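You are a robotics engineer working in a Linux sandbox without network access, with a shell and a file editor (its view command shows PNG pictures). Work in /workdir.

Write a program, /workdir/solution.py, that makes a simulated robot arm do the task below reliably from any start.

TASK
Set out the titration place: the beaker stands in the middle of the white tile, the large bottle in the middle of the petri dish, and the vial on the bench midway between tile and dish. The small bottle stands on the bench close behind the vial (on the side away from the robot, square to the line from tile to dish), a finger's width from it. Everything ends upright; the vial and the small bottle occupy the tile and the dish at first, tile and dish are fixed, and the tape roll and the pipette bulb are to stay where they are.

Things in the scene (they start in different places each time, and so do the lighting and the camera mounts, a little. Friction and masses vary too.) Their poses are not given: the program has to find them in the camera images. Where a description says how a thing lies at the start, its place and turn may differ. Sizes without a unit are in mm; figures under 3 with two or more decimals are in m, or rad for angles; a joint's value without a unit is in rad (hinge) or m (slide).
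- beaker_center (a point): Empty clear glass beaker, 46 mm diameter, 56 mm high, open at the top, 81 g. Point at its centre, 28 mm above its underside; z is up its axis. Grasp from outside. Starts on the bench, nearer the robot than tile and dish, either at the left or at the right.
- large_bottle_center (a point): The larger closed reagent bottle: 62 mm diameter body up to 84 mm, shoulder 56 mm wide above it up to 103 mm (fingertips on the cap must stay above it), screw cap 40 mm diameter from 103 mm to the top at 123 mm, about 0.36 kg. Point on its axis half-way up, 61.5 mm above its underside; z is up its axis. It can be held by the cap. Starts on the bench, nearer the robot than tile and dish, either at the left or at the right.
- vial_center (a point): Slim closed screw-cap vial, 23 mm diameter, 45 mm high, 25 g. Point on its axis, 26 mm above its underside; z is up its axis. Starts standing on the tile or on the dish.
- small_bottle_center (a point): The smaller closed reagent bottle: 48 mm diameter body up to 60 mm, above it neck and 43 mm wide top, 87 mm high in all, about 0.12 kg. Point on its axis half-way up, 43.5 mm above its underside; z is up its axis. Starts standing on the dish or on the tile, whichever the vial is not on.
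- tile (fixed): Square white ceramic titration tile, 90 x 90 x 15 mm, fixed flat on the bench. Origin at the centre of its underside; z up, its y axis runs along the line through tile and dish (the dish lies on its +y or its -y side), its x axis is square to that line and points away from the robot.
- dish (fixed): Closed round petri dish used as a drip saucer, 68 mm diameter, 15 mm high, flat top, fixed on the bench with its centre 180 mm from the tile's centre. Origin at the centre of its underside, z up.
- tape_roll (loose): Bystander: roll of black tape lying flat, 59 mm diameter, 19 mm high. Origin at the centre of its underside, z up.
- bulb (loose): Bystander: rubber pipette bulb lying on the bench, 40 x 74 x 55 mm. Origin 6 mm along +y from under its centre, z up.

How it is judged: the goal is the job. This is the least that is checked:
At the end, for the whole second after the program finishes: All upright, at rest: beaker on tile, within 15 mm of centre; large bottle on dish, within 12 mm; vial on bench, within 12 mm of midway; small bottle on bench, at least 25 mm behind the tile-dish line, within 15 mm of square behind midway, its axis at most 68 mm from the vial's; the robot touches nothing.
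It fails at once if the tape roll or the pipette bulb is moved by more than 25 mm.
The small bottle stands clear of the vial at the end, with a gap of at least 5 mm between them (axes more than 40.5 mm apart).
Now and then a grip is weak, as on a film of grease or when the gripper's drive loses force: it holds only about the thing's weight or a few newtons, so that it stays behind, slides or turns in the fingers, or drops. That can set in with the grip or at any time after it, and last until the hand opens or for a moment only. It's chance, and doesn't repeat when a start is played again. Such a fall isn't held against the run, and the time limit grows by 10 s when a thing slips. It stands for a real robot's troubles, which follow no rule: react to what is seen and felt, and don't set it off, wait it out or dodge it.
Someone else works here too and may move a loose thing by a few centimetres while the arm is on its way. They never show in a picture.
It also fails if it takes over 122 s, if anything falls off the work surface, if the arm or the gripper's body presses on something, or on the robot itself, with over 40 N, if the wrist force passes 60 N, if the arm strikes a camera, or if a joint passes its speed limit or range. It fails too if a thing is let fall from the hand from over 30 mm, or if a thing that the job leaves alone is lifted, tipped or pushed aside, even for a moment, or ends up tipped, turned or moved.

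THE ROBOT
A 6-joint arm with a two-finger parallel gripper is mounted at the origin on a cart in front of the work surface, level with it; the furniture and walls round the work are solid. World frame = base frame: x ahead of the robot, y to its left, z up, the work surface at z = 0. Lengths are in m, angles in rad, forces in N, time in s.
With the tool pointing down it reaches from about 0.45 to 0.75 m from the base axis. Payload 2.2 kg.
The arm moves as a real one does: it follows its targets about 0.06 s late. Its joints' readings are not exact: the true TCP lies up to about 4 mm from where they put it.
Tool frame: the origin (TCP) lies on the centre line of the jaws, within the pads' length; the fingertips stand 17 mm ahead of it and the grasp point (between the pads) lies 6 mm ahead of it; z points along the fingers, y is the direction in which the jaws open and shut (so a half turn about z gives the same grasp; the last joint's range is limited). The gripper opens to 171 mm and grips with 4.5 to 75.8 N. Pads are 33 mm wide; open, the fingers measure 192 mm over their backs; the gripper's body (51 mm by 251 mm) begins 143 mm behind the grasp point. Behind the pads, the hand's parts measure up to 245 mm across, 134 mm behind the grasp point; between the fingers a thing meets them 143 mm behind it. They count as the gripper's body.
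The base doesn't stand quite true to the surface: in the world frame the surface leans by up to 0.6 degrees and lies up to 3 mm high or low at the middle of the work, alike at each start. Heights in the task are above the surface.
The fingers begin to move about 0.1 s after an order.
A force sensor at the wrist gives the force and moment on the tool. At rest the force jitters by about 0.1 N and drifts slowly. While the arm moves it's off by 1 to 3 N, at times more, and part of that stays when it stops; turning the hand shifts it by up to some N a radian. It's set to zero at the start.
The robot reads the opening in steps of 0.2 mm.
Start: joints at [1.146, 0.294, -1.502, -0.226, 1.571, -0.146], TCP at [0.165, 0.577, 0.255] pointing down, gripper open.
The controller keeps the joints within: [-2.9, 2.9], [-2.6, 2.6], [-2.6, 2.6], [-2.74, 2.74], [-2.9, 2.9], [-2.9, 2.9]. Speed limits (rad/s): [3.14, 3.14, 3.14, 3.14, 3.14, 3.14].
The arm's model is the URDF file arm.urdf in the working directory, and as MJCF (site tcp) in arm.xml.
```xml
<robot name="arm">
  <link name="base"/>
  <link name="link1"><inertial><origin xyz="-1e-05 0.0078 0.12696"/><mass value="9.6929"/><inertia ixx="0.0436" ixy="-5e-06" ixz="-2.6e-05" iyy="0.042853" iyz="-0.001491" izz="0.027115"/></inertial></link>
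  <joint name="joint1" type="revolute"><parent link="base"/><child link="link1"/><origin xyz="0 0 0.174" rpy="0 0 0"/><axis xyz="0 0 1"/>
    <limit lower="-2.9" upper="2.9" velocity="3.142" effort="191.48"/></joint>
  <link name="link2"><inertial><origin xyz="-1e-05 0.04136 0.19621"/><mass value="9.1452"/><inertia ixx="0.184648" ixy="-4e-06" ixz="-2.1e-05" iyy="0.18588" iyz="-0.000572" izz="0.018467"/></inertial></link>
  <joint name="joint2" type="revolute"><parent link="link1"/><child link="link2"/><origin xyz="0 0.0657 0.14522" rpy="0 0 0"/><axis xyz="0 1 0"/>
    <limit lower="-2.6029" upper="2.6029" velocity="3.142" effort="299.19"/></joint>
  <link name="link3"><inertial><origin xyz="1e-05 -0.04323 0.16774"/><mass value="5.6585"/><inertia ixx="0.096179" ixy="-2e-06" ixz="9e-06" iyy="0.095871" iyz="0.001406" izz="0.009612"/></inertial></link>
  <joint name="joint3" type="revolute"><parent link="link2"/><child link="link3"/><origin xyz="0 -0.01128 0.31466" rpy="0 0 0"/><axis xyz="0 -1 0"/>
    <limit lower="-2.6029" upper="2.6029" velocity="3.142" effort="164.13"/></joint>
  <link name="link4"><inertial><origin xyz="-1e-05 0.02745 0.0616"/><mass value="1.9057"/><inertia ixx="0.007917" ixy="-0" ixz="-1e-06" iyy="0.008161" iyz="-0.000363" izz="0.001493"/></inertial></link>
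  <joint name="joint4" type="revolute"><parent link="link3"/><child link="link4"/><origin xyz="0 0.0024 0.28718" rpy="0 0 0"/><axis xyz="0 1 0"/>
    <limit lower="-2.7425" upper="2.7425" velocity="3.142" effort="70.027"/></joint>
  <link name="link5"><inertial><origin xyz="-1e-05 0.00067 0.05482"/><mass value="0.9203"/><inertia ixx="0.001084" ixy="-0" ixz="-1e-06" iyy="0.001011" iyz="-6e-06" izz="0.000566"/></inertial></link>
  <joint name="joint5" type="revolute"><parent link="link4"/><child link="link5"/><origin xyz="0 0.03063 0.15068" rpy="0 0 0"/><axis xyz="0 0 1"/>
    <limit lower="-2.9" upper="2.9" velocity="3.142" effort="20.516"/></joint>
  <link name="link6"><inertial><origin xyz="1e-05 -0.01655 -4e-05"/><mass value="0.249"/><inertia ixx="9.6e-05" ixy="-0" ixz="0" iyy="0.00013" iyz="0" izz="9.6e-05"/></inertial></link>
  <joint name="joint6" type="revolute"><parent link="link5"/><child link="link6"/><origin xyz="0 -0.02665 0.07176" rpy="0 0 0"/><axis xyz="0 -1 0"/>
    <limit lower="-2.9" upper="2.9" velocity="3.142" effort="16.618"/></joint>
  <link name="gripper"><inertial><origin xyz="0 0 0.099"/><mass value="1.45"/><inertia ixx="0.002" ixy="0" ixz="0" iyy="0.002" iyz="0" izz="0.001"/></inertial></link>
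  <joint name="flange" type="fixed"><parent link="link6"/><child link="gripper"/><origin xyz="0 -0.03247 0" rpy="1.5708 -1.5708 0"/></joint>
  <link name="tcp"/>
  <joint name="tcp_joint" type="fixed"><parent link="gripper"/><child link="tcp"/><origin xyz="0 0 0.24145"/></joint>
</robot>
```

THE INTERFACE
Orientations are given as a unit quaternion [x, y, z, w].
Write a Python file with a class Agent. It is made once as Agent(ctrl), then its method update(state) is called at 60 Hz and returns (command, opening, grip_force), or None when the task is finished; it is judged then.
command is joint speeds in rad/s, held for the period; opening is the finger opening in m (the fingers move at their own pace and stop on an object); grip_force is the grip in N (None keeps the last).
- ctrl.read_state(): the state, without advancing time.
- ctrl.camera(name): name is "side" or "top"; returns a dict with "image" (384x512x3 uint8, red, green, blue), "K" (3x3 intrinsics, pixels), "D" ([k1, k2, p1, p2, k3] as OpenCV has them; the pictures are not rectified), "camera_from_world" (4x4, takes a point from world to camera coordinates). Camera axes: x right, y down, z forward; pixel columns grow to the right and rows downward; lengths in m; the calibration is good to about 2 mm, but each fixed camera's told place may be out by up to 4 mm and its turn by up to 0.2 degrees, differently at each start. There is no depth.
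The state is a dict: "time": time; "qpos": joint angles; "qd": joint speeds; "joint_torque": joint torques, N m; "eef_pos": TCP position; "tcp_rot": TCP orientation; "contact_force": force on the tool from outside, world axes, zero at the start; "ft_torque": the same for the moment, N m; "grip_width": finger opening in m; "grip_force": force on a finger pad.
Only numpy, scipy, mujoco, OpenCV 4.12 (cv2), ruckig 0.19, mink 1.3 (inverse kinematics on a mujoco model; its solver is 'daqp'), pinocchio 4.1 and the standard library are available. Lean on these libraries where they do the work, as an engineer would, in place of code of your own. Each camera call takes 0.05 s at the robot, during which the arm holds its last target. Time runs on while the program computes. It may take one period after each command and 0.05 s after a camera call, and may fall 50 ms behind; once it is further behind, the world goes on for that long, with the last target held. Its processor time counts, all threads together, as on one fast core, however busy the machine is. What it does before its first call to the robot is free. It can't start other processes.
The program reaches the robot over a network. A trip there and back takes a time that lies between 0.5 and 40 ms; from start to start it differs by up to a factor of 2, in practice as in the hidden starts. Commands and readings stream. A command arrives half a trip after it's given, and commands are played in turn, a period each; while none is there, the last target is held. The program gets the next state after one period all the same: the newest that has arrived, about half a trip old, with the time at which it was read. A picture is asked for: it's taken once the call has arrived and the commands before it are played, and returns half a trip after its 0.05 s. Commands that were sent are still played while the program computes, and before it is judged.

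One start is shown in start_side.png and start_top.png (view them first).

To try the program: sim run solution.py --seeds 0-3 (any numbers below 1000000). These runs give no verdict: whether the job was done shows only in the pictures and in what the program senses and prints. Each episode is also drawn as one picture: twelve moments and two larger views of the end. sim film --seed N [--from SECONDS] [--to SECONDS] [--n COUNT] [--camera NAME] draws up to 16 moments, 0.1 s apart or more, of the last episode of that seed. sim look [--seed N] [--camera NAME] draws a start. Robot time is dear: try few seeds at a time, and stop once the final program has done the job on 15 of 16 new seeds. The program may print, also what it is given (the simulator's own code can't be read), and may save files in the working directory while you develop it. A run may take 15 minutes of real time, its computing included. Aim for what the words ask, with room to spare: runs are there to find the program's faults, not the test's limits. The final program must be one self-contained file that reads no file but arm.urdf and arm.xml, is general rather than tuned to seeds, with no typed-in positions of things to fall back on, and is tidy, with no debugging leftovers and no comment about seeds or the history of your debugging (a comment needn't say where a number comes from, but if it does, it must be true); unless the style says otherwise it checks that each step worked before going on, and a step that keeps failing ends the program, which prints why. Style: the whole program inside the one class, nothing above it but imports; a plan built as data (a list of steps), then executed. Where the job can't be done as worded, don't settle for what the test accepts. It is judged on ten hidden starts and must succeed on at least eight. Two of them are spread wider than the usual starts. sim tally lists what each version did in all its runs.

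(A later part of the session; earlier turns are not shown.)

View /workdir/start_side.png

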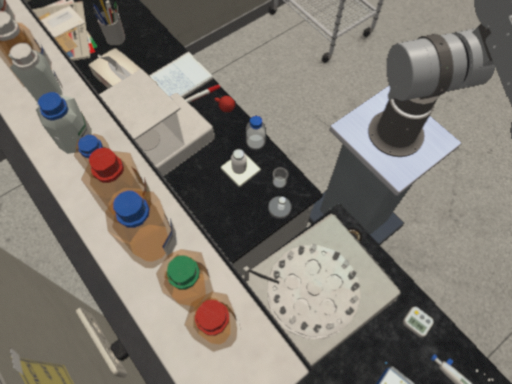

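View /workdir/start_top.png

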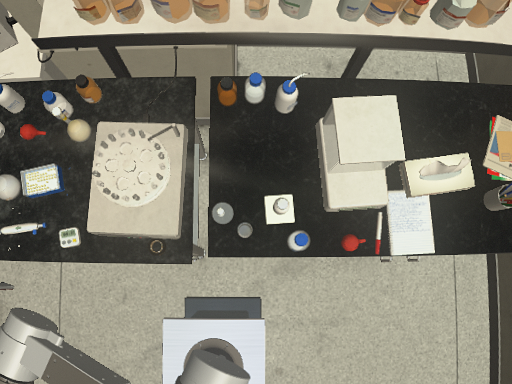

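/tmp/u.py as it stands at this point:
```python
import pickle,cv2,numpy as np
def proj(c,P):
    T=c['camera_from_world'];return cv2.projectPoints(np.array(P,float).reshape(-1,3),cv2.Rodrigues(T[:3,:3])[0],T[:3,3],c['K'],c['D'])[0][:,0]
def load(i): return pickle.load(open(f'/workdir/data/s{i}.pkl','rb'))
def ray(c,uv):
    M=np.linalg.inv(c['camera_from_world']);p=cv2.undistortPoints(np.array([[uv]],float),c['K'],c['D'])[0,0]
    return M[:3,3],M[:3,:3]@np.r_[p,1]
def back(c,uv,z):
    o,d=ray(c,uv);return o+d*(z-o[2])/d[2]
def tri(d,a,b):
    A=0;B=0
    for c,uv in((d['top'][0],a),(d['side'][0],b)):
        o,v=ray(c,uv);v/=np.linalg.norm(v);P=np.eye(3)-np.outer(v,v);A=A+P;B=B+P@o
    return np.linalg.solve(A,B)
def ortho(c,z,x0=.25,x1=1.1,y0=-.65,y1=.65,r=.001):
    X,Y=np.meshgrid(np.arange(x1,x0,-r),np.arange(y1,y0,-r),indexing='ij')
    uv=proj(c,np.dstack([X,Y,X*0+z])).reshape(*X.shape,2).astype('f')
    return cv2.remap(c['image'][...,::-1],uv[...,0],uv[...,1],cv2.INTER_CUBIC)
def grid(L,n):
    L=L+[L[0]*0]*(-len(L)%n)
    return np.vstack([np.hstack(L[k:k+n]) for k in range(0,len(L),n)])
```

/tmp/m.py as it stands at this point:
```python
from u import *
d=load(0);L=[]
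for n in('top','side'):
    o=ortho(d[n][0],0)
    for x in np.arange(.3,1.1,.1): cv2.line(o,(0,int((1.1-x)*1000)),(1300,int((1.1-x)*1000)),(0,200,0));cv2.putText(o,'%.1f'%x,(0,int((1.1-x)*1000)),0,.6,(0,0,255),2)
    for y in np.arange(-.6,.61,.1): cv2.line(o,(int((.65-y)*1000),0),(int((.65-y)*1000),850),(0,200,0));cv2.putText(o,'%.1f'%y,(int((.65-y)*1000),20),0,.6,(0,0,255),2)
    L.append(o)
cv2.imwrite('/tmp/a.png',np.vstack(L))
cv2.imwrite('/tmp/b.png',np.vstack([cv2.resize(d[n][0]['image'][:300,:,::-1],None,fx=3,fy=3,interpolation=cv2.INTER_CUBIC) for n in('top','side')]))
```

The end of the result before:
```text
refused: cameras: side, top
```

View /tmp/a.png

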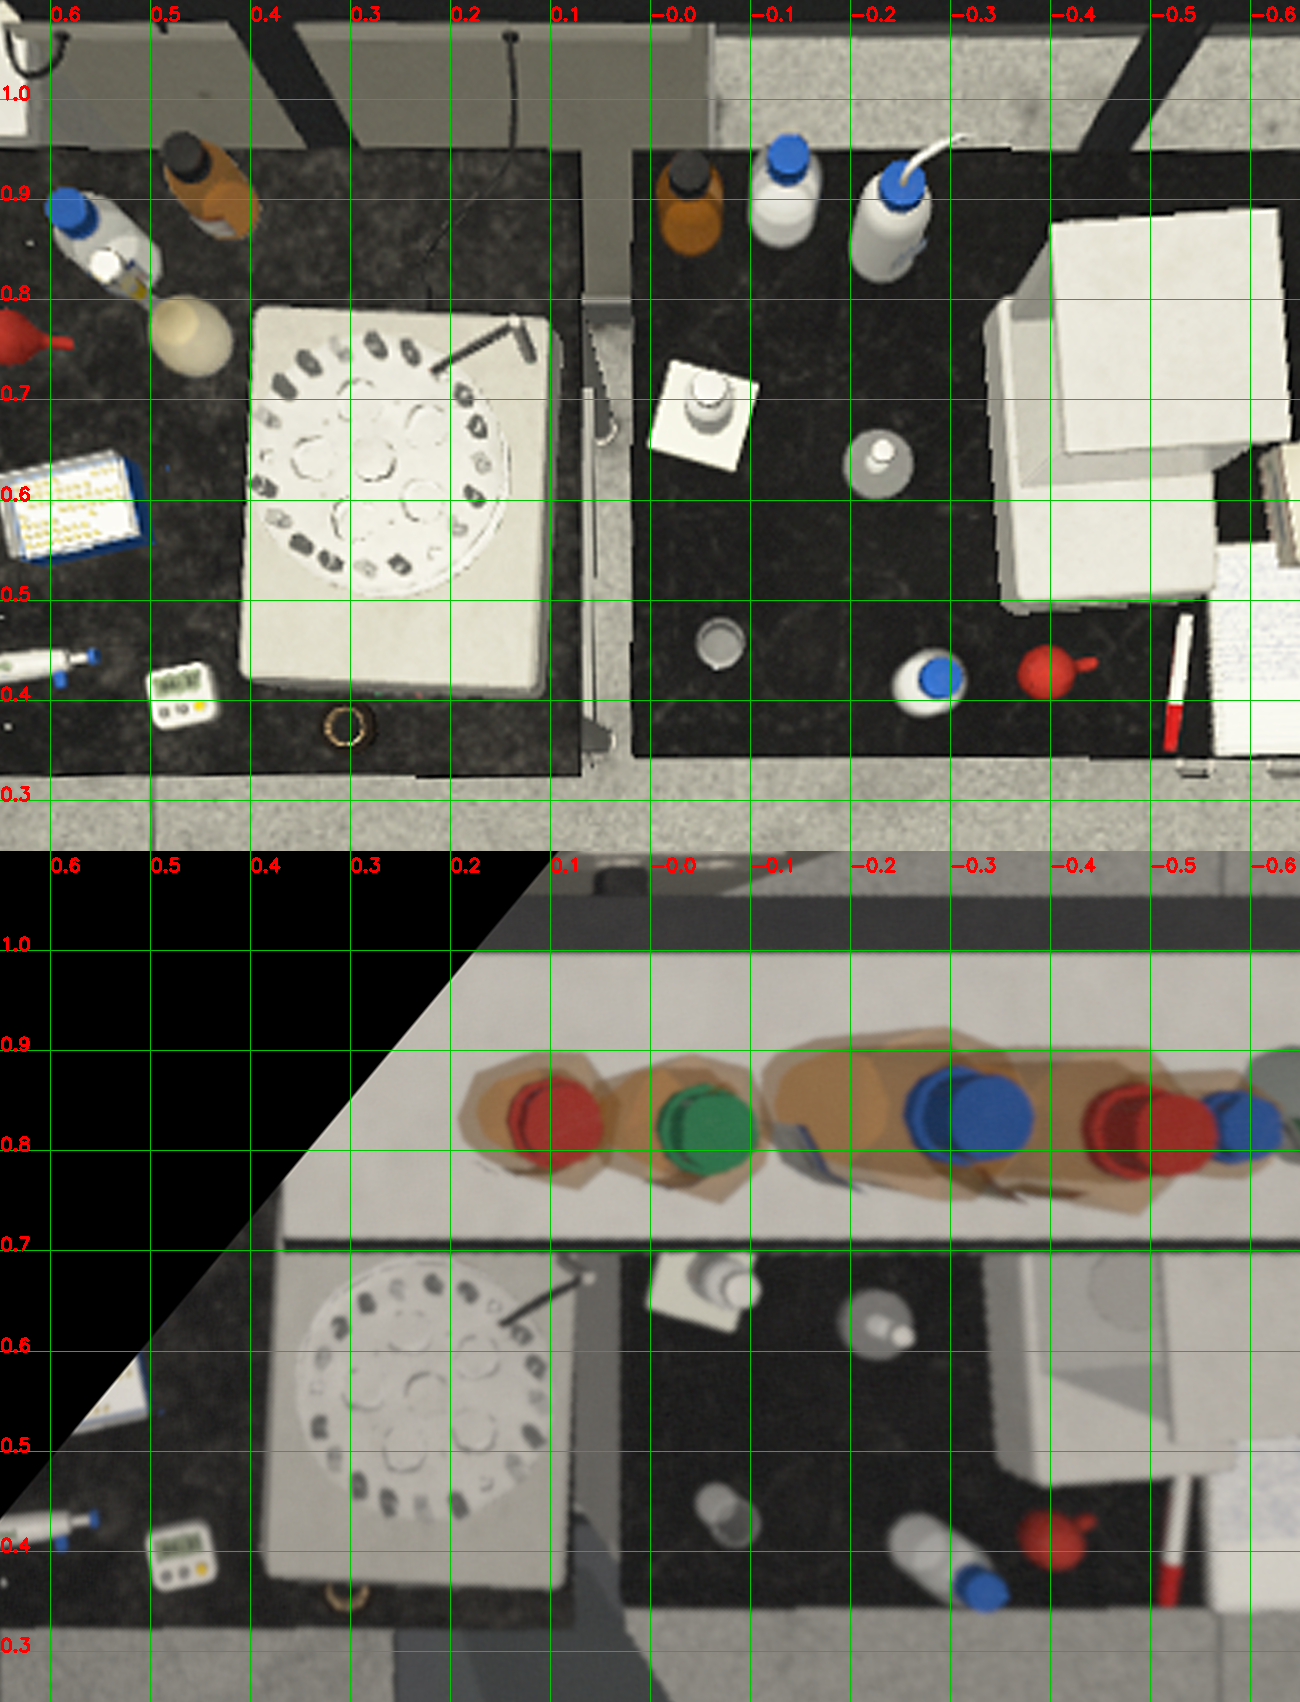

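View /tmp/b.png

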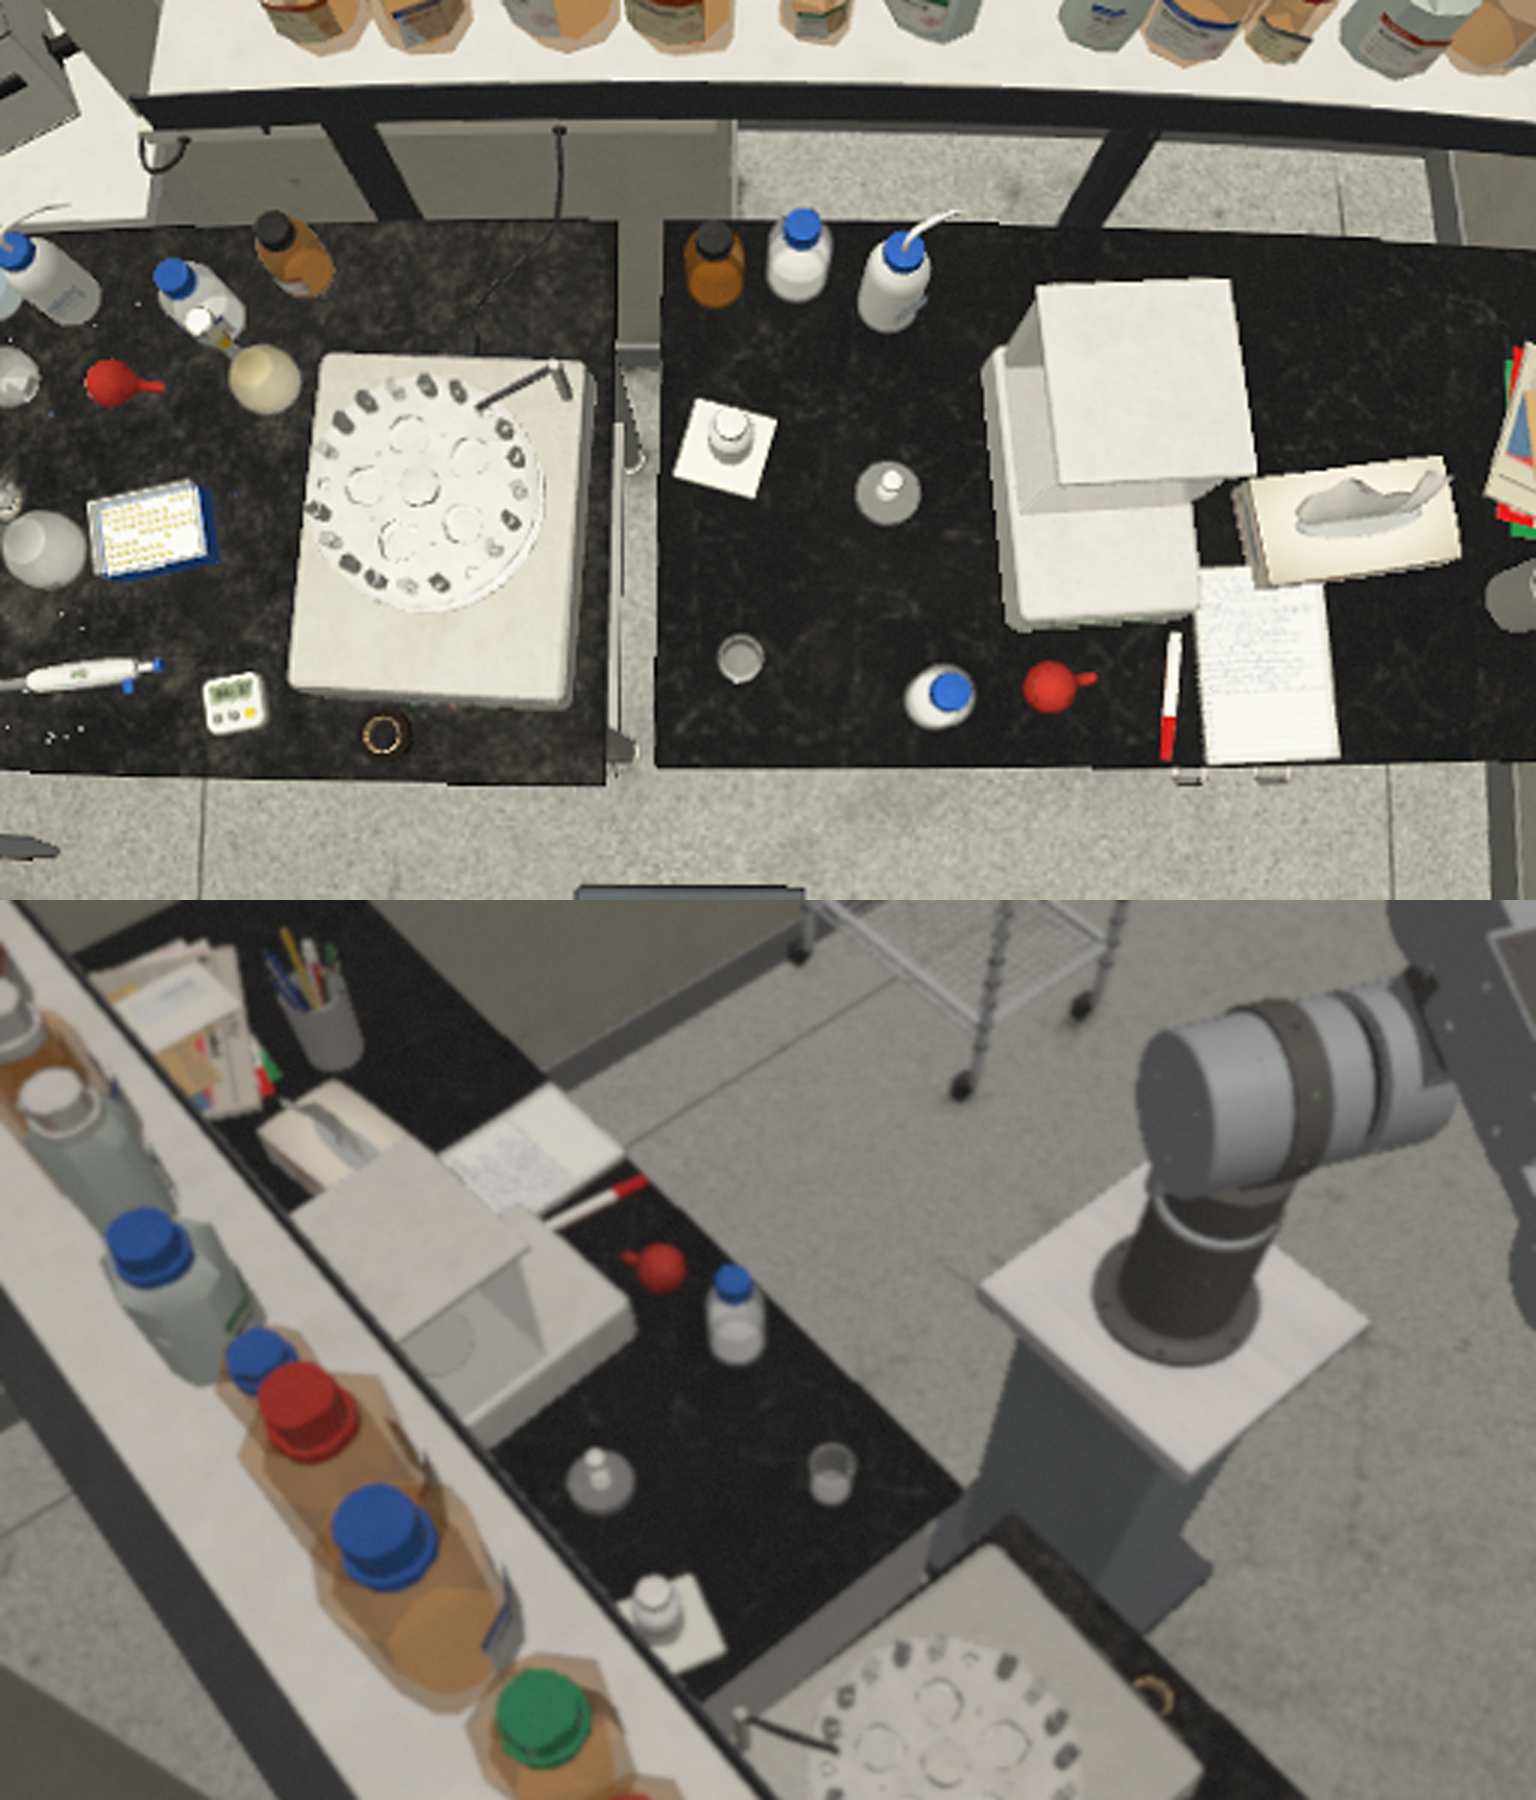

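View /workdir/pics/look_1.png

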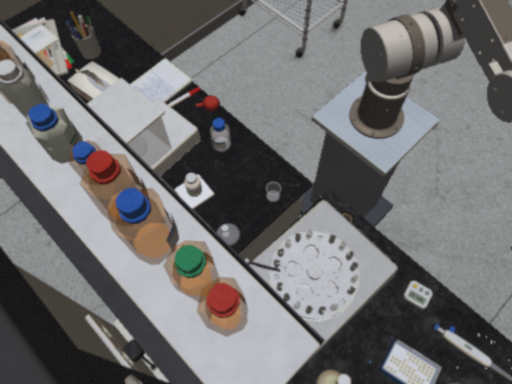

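```bash
cd /workdir; cat > /tmp/m.py <<'E'
from u import *
d=load(0)
f=lambda a,b:print(tri(d,(np.array(a)+.5)/3-.5,(np.array(b)-[0,900]+.5)/3-.5).round(3))
f((1060,480),(530,1248));f((1255,472),(430,1145));f((1022,612),(630,1300));f((1030,512),(543,1355))
f((555,368),(742,1718));f((565,695),(995,1545));f((420,487),(945,1755));f((290,680),(1200,1765))
f((890,482),(595,1457));f((730,423),(653,1592));f((950,690),(735,1280))
# shelf edge
for a in ((700,85),(700,120)): print([back(d['top'][0],np.array(a)/3,z).round(3) for z in (.45,.5,.55,.6)])
for a in ((505,580),(515,575)): print([back(d['side'][0],np.array(a)/3,z).round(3) for z in (.45,.5,.55,.6)])
L=[]
for i in (0,1,3,4,5,8,10,12,17,23):
    d=load(i)
    L.append(cv2.resize(ortho(d['top'][0],.03,.5,.76,-.34,.03),None,fx=1.8,fy=1.8))
cv2.imwrite('/tmp/a.png',grid(L,3))
L=[]
for i in (0,1,3,4,5,8,10,12,17,23):
    d=load(i)
    L.append(cv2.resize(ortho(d['side'][0],.03,.5,.76,-.34,.03),None,fx=1.8,fy=1.8))
cv2.imwrite('/tmp/b.png',grid(L,3))
for n in d: print(np.std(d[n][0]['image'].astype(float)-d[n][1]['image'])/1.41)
E
python /tmp/m.py
```

View /tmp/a.png

View /tmp/b.png

```text
[ 0.586 -0.348  0.244]
[ 0.591 -0.524  0.241]
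[ 0.493 -0.348  0.073]
[ 0.599 -0.363  0.055]
[0.709 0.111 0.184]
[0.406 0.108 0.089]
[0.598 0.238 0.166]
[0.419 0.376 0.101]
[ 0.63  -0.22   0.065]
[ 0.681 -0.056  0.098]
[ 0.411 -0.266  0.121]
[array([ 0.851, -0.034,  0.45 ]), array([ 0.821, -0.035,  0.5  ]), array([ 0.791, -0.036,  0.55 ]), array([ 0.761, -0.038,  0.6  ])]
[array([ 0.821, -0.034,  0.45 ]), array([ 0.792, -0.036,  0.5  ]), array([ 0.764, -0.037,  0.55 ]), array([ 0.736, -0.038,  0.6  ])]
[array([ 0.77 , -0.045,  0.45 ]), array([ 0.777, -0.018,  0.5  ]), array([0.785, 0.009, 0.55 ]), array([0.792, 0.037, 0.6  ])]
[array([ 0.762, -0.044,  0.45 ]), array([ 0.77 , -0.017,  0.5  ]), array([0.778, 0.01 , 0.55 ]), array([0.786, 0.038, 0.6  ])]
1.201982576308417
1.117145994885987
```

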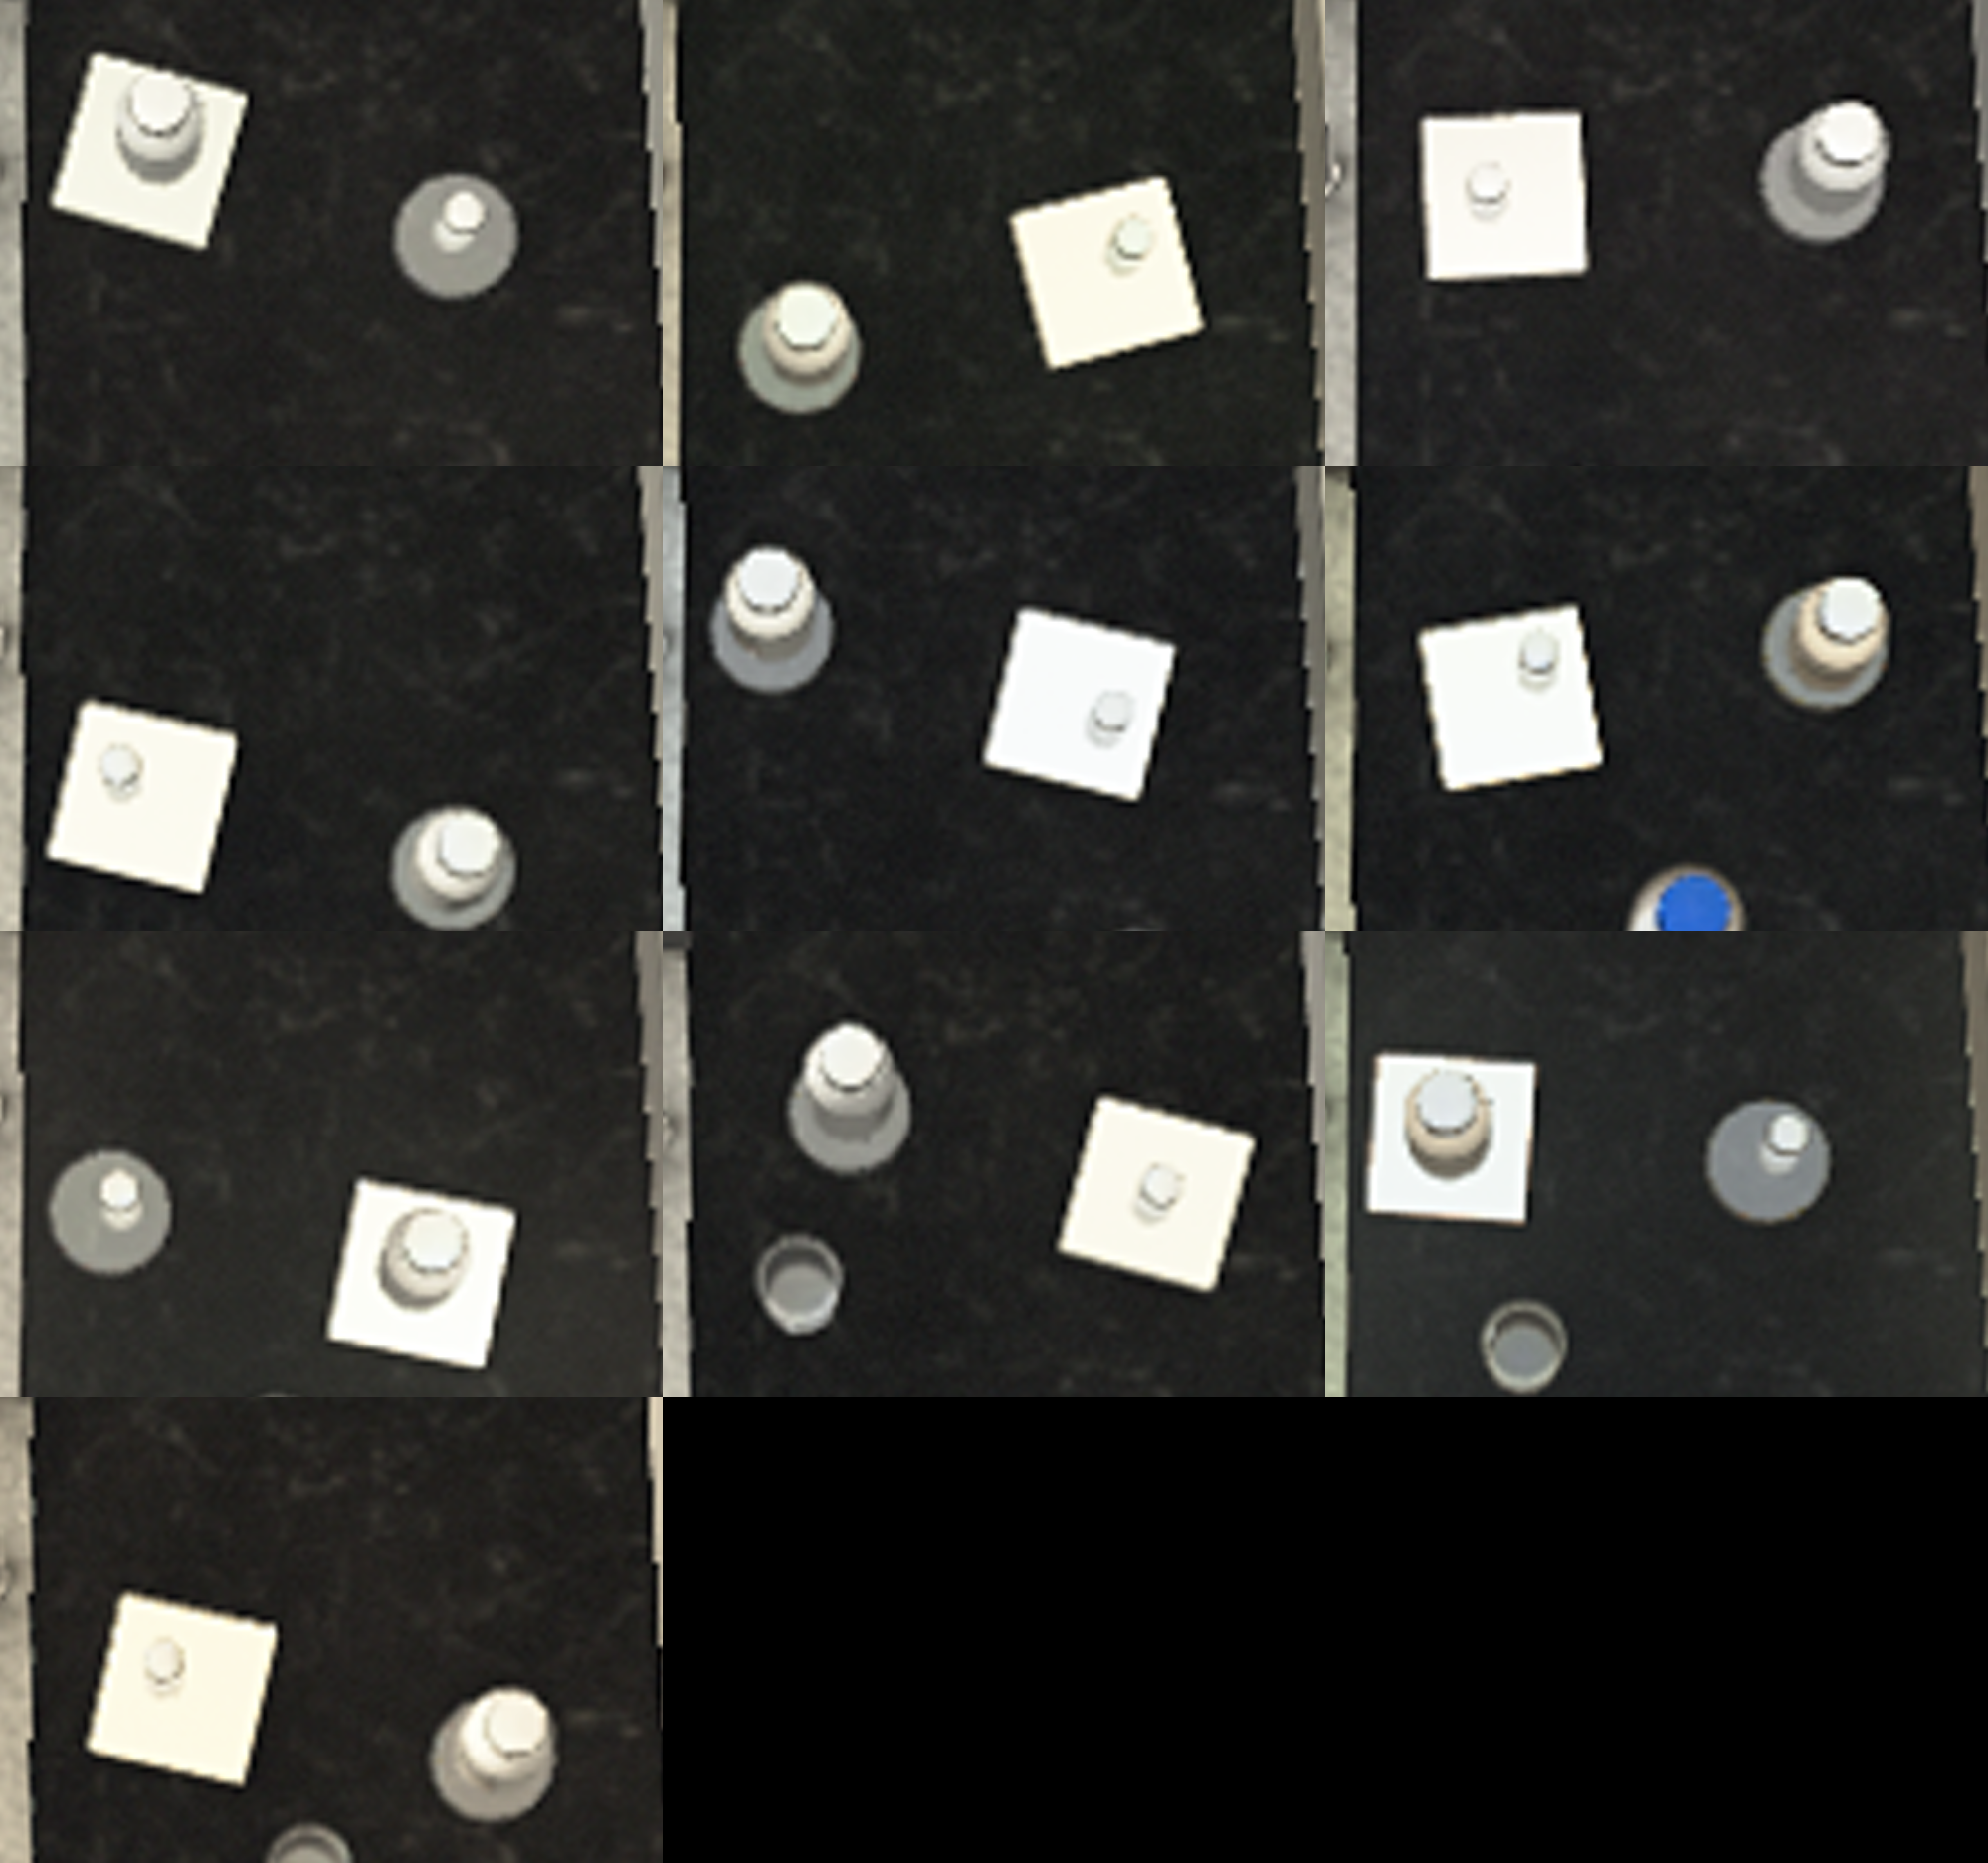

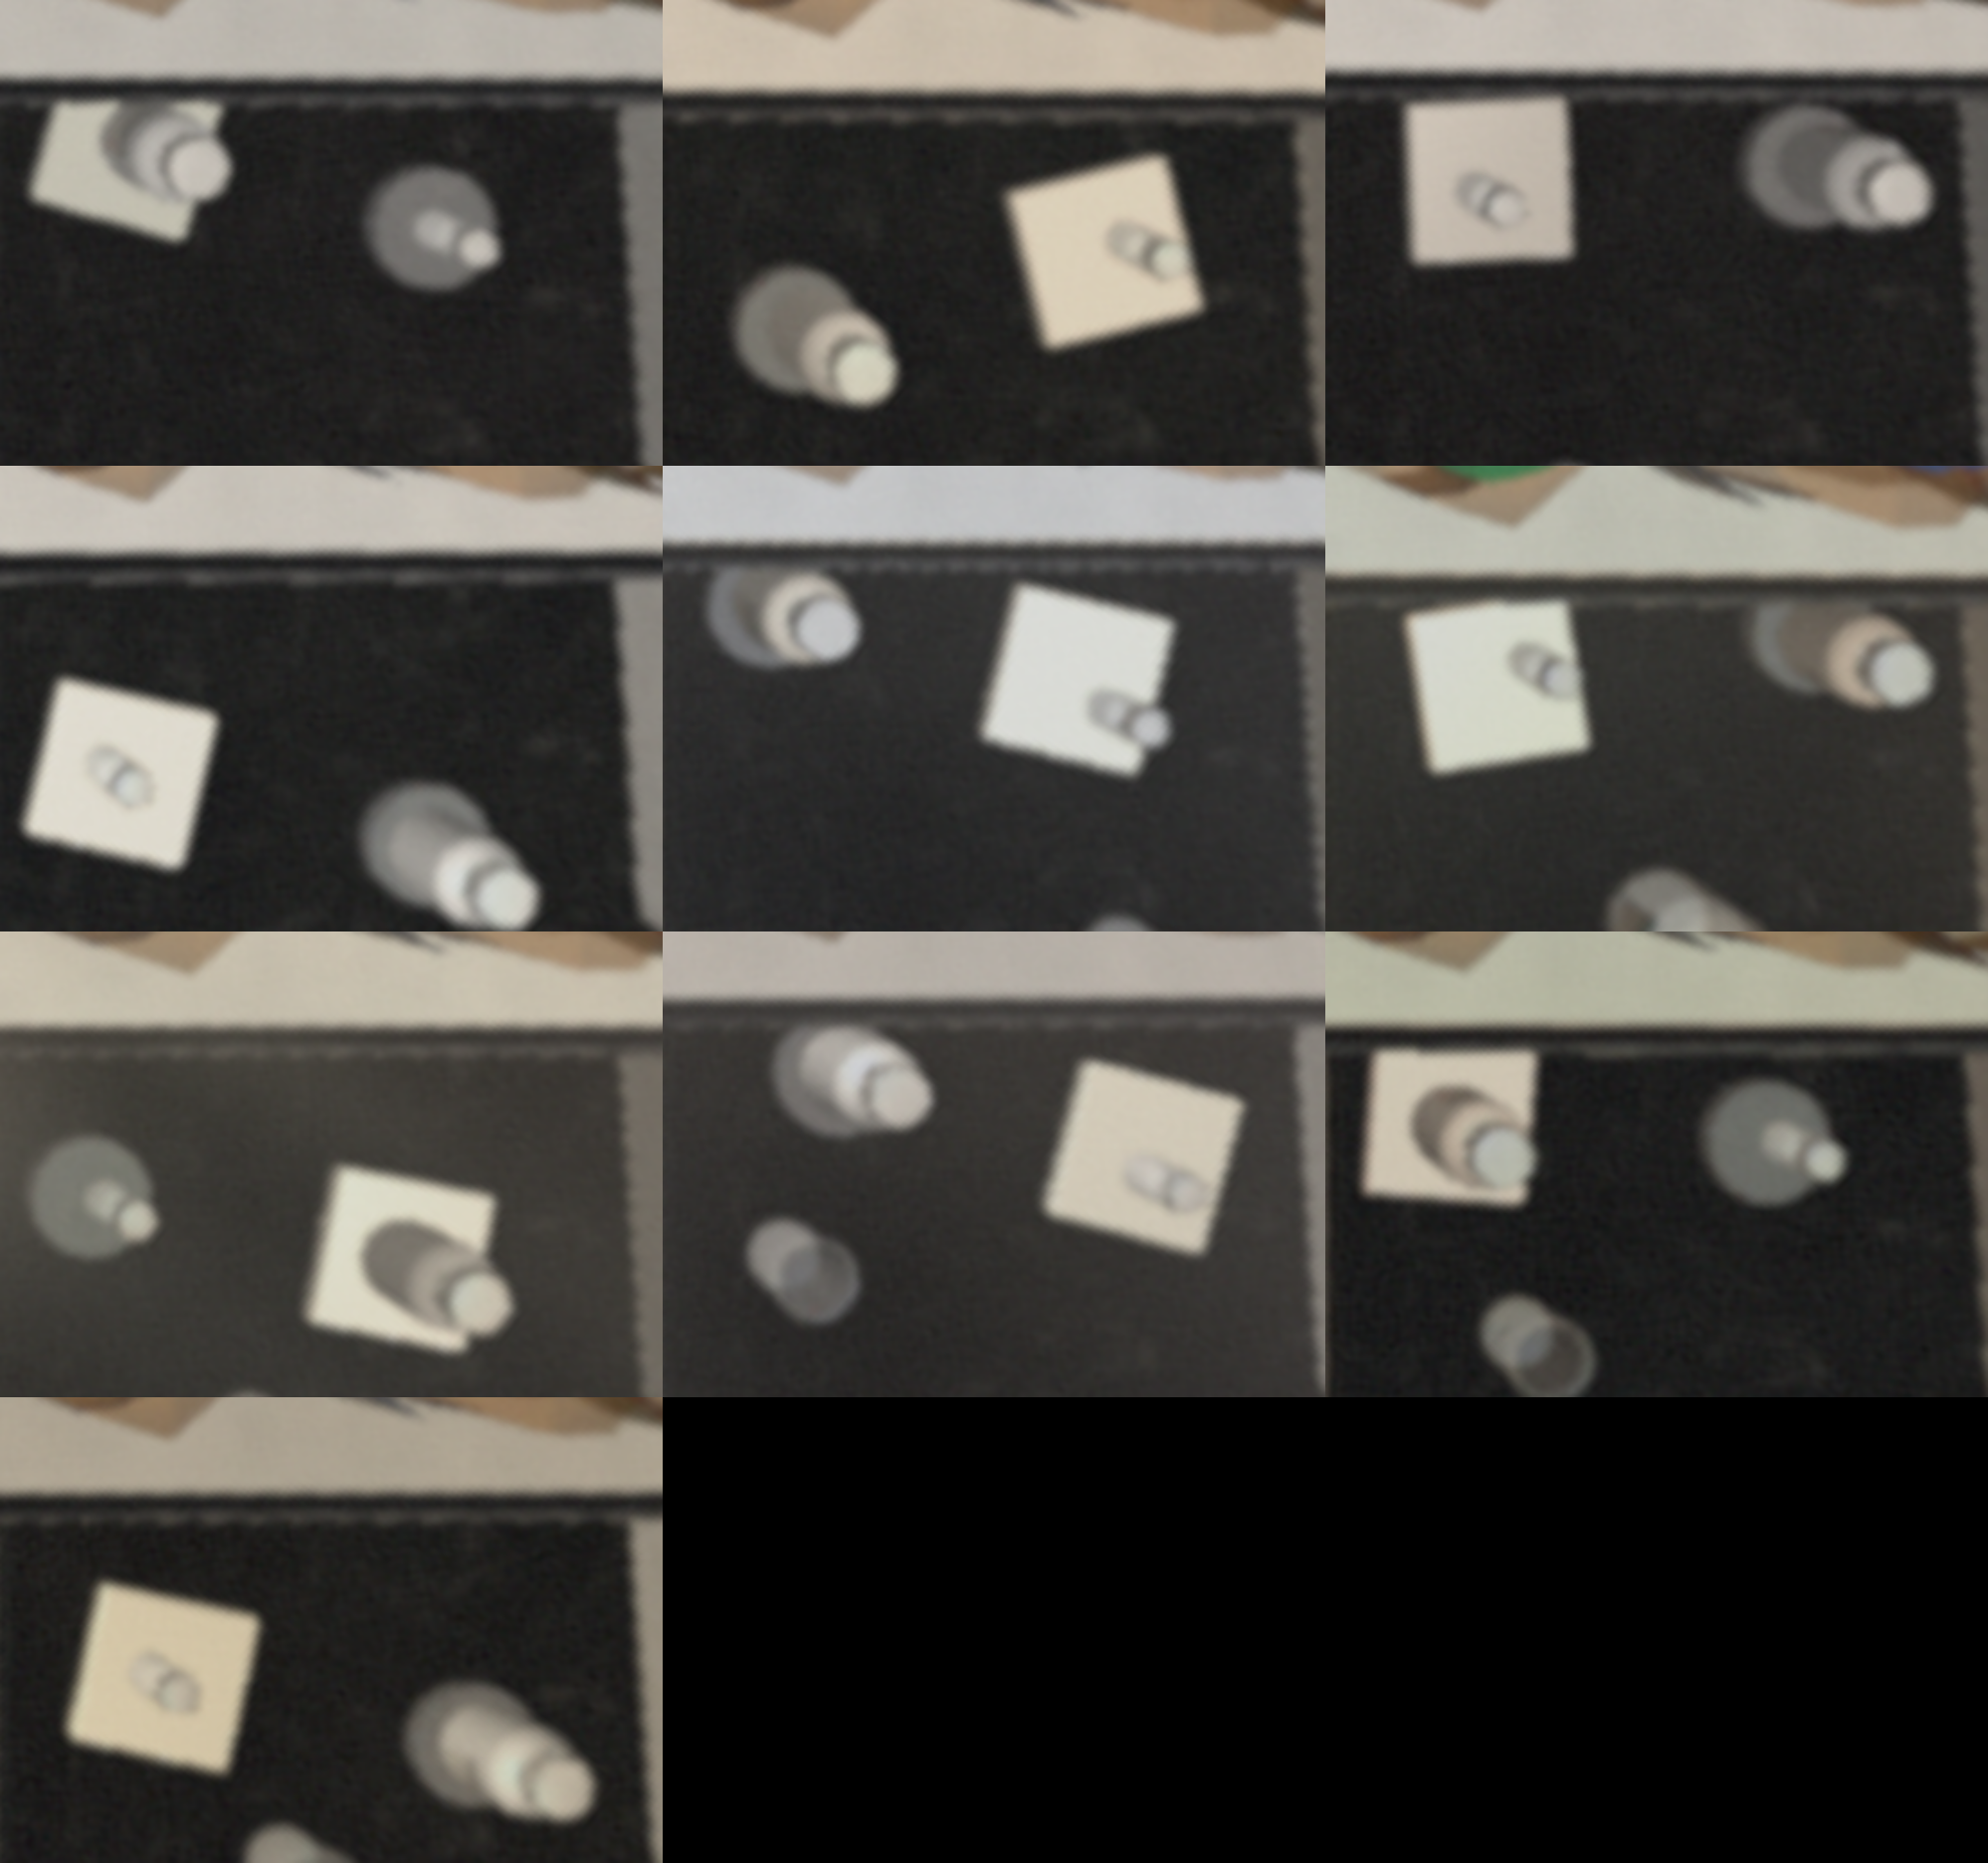

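```bash
cd /workdir; cat > /tmp/m.py <<'E'
from u import *
L=[]
for i in (1,4,14,6):
    d=load(i)
    L.append(cv2.resize(d['side'][0]['image'][110:250,185:325,::-1],None,fx=7,fy=7,interpolation=cv2.INTER_CUBIC))
g=grid(L,2); g=(255*(g/255.)**.6).astype('uint8')
cv2.imwrite('/tmp/a.png',g)
M=np.array([ortho(load(i)['top'][0],0,r=.0015) for i in range(24)]).astype(float)
cv2.imwrite('/tmp/b.png',np.hstack([M.mean(0),M.max(0)]))
E
python /tmp/m.py
```

View /tmp/a.png

View /tmp/b.png

```text
[ WARN:0@5.725] global loadsave.cpp:1063 imwrite_ Unsupported depth image for selected encoder is fallbacked to CV_8U.
```

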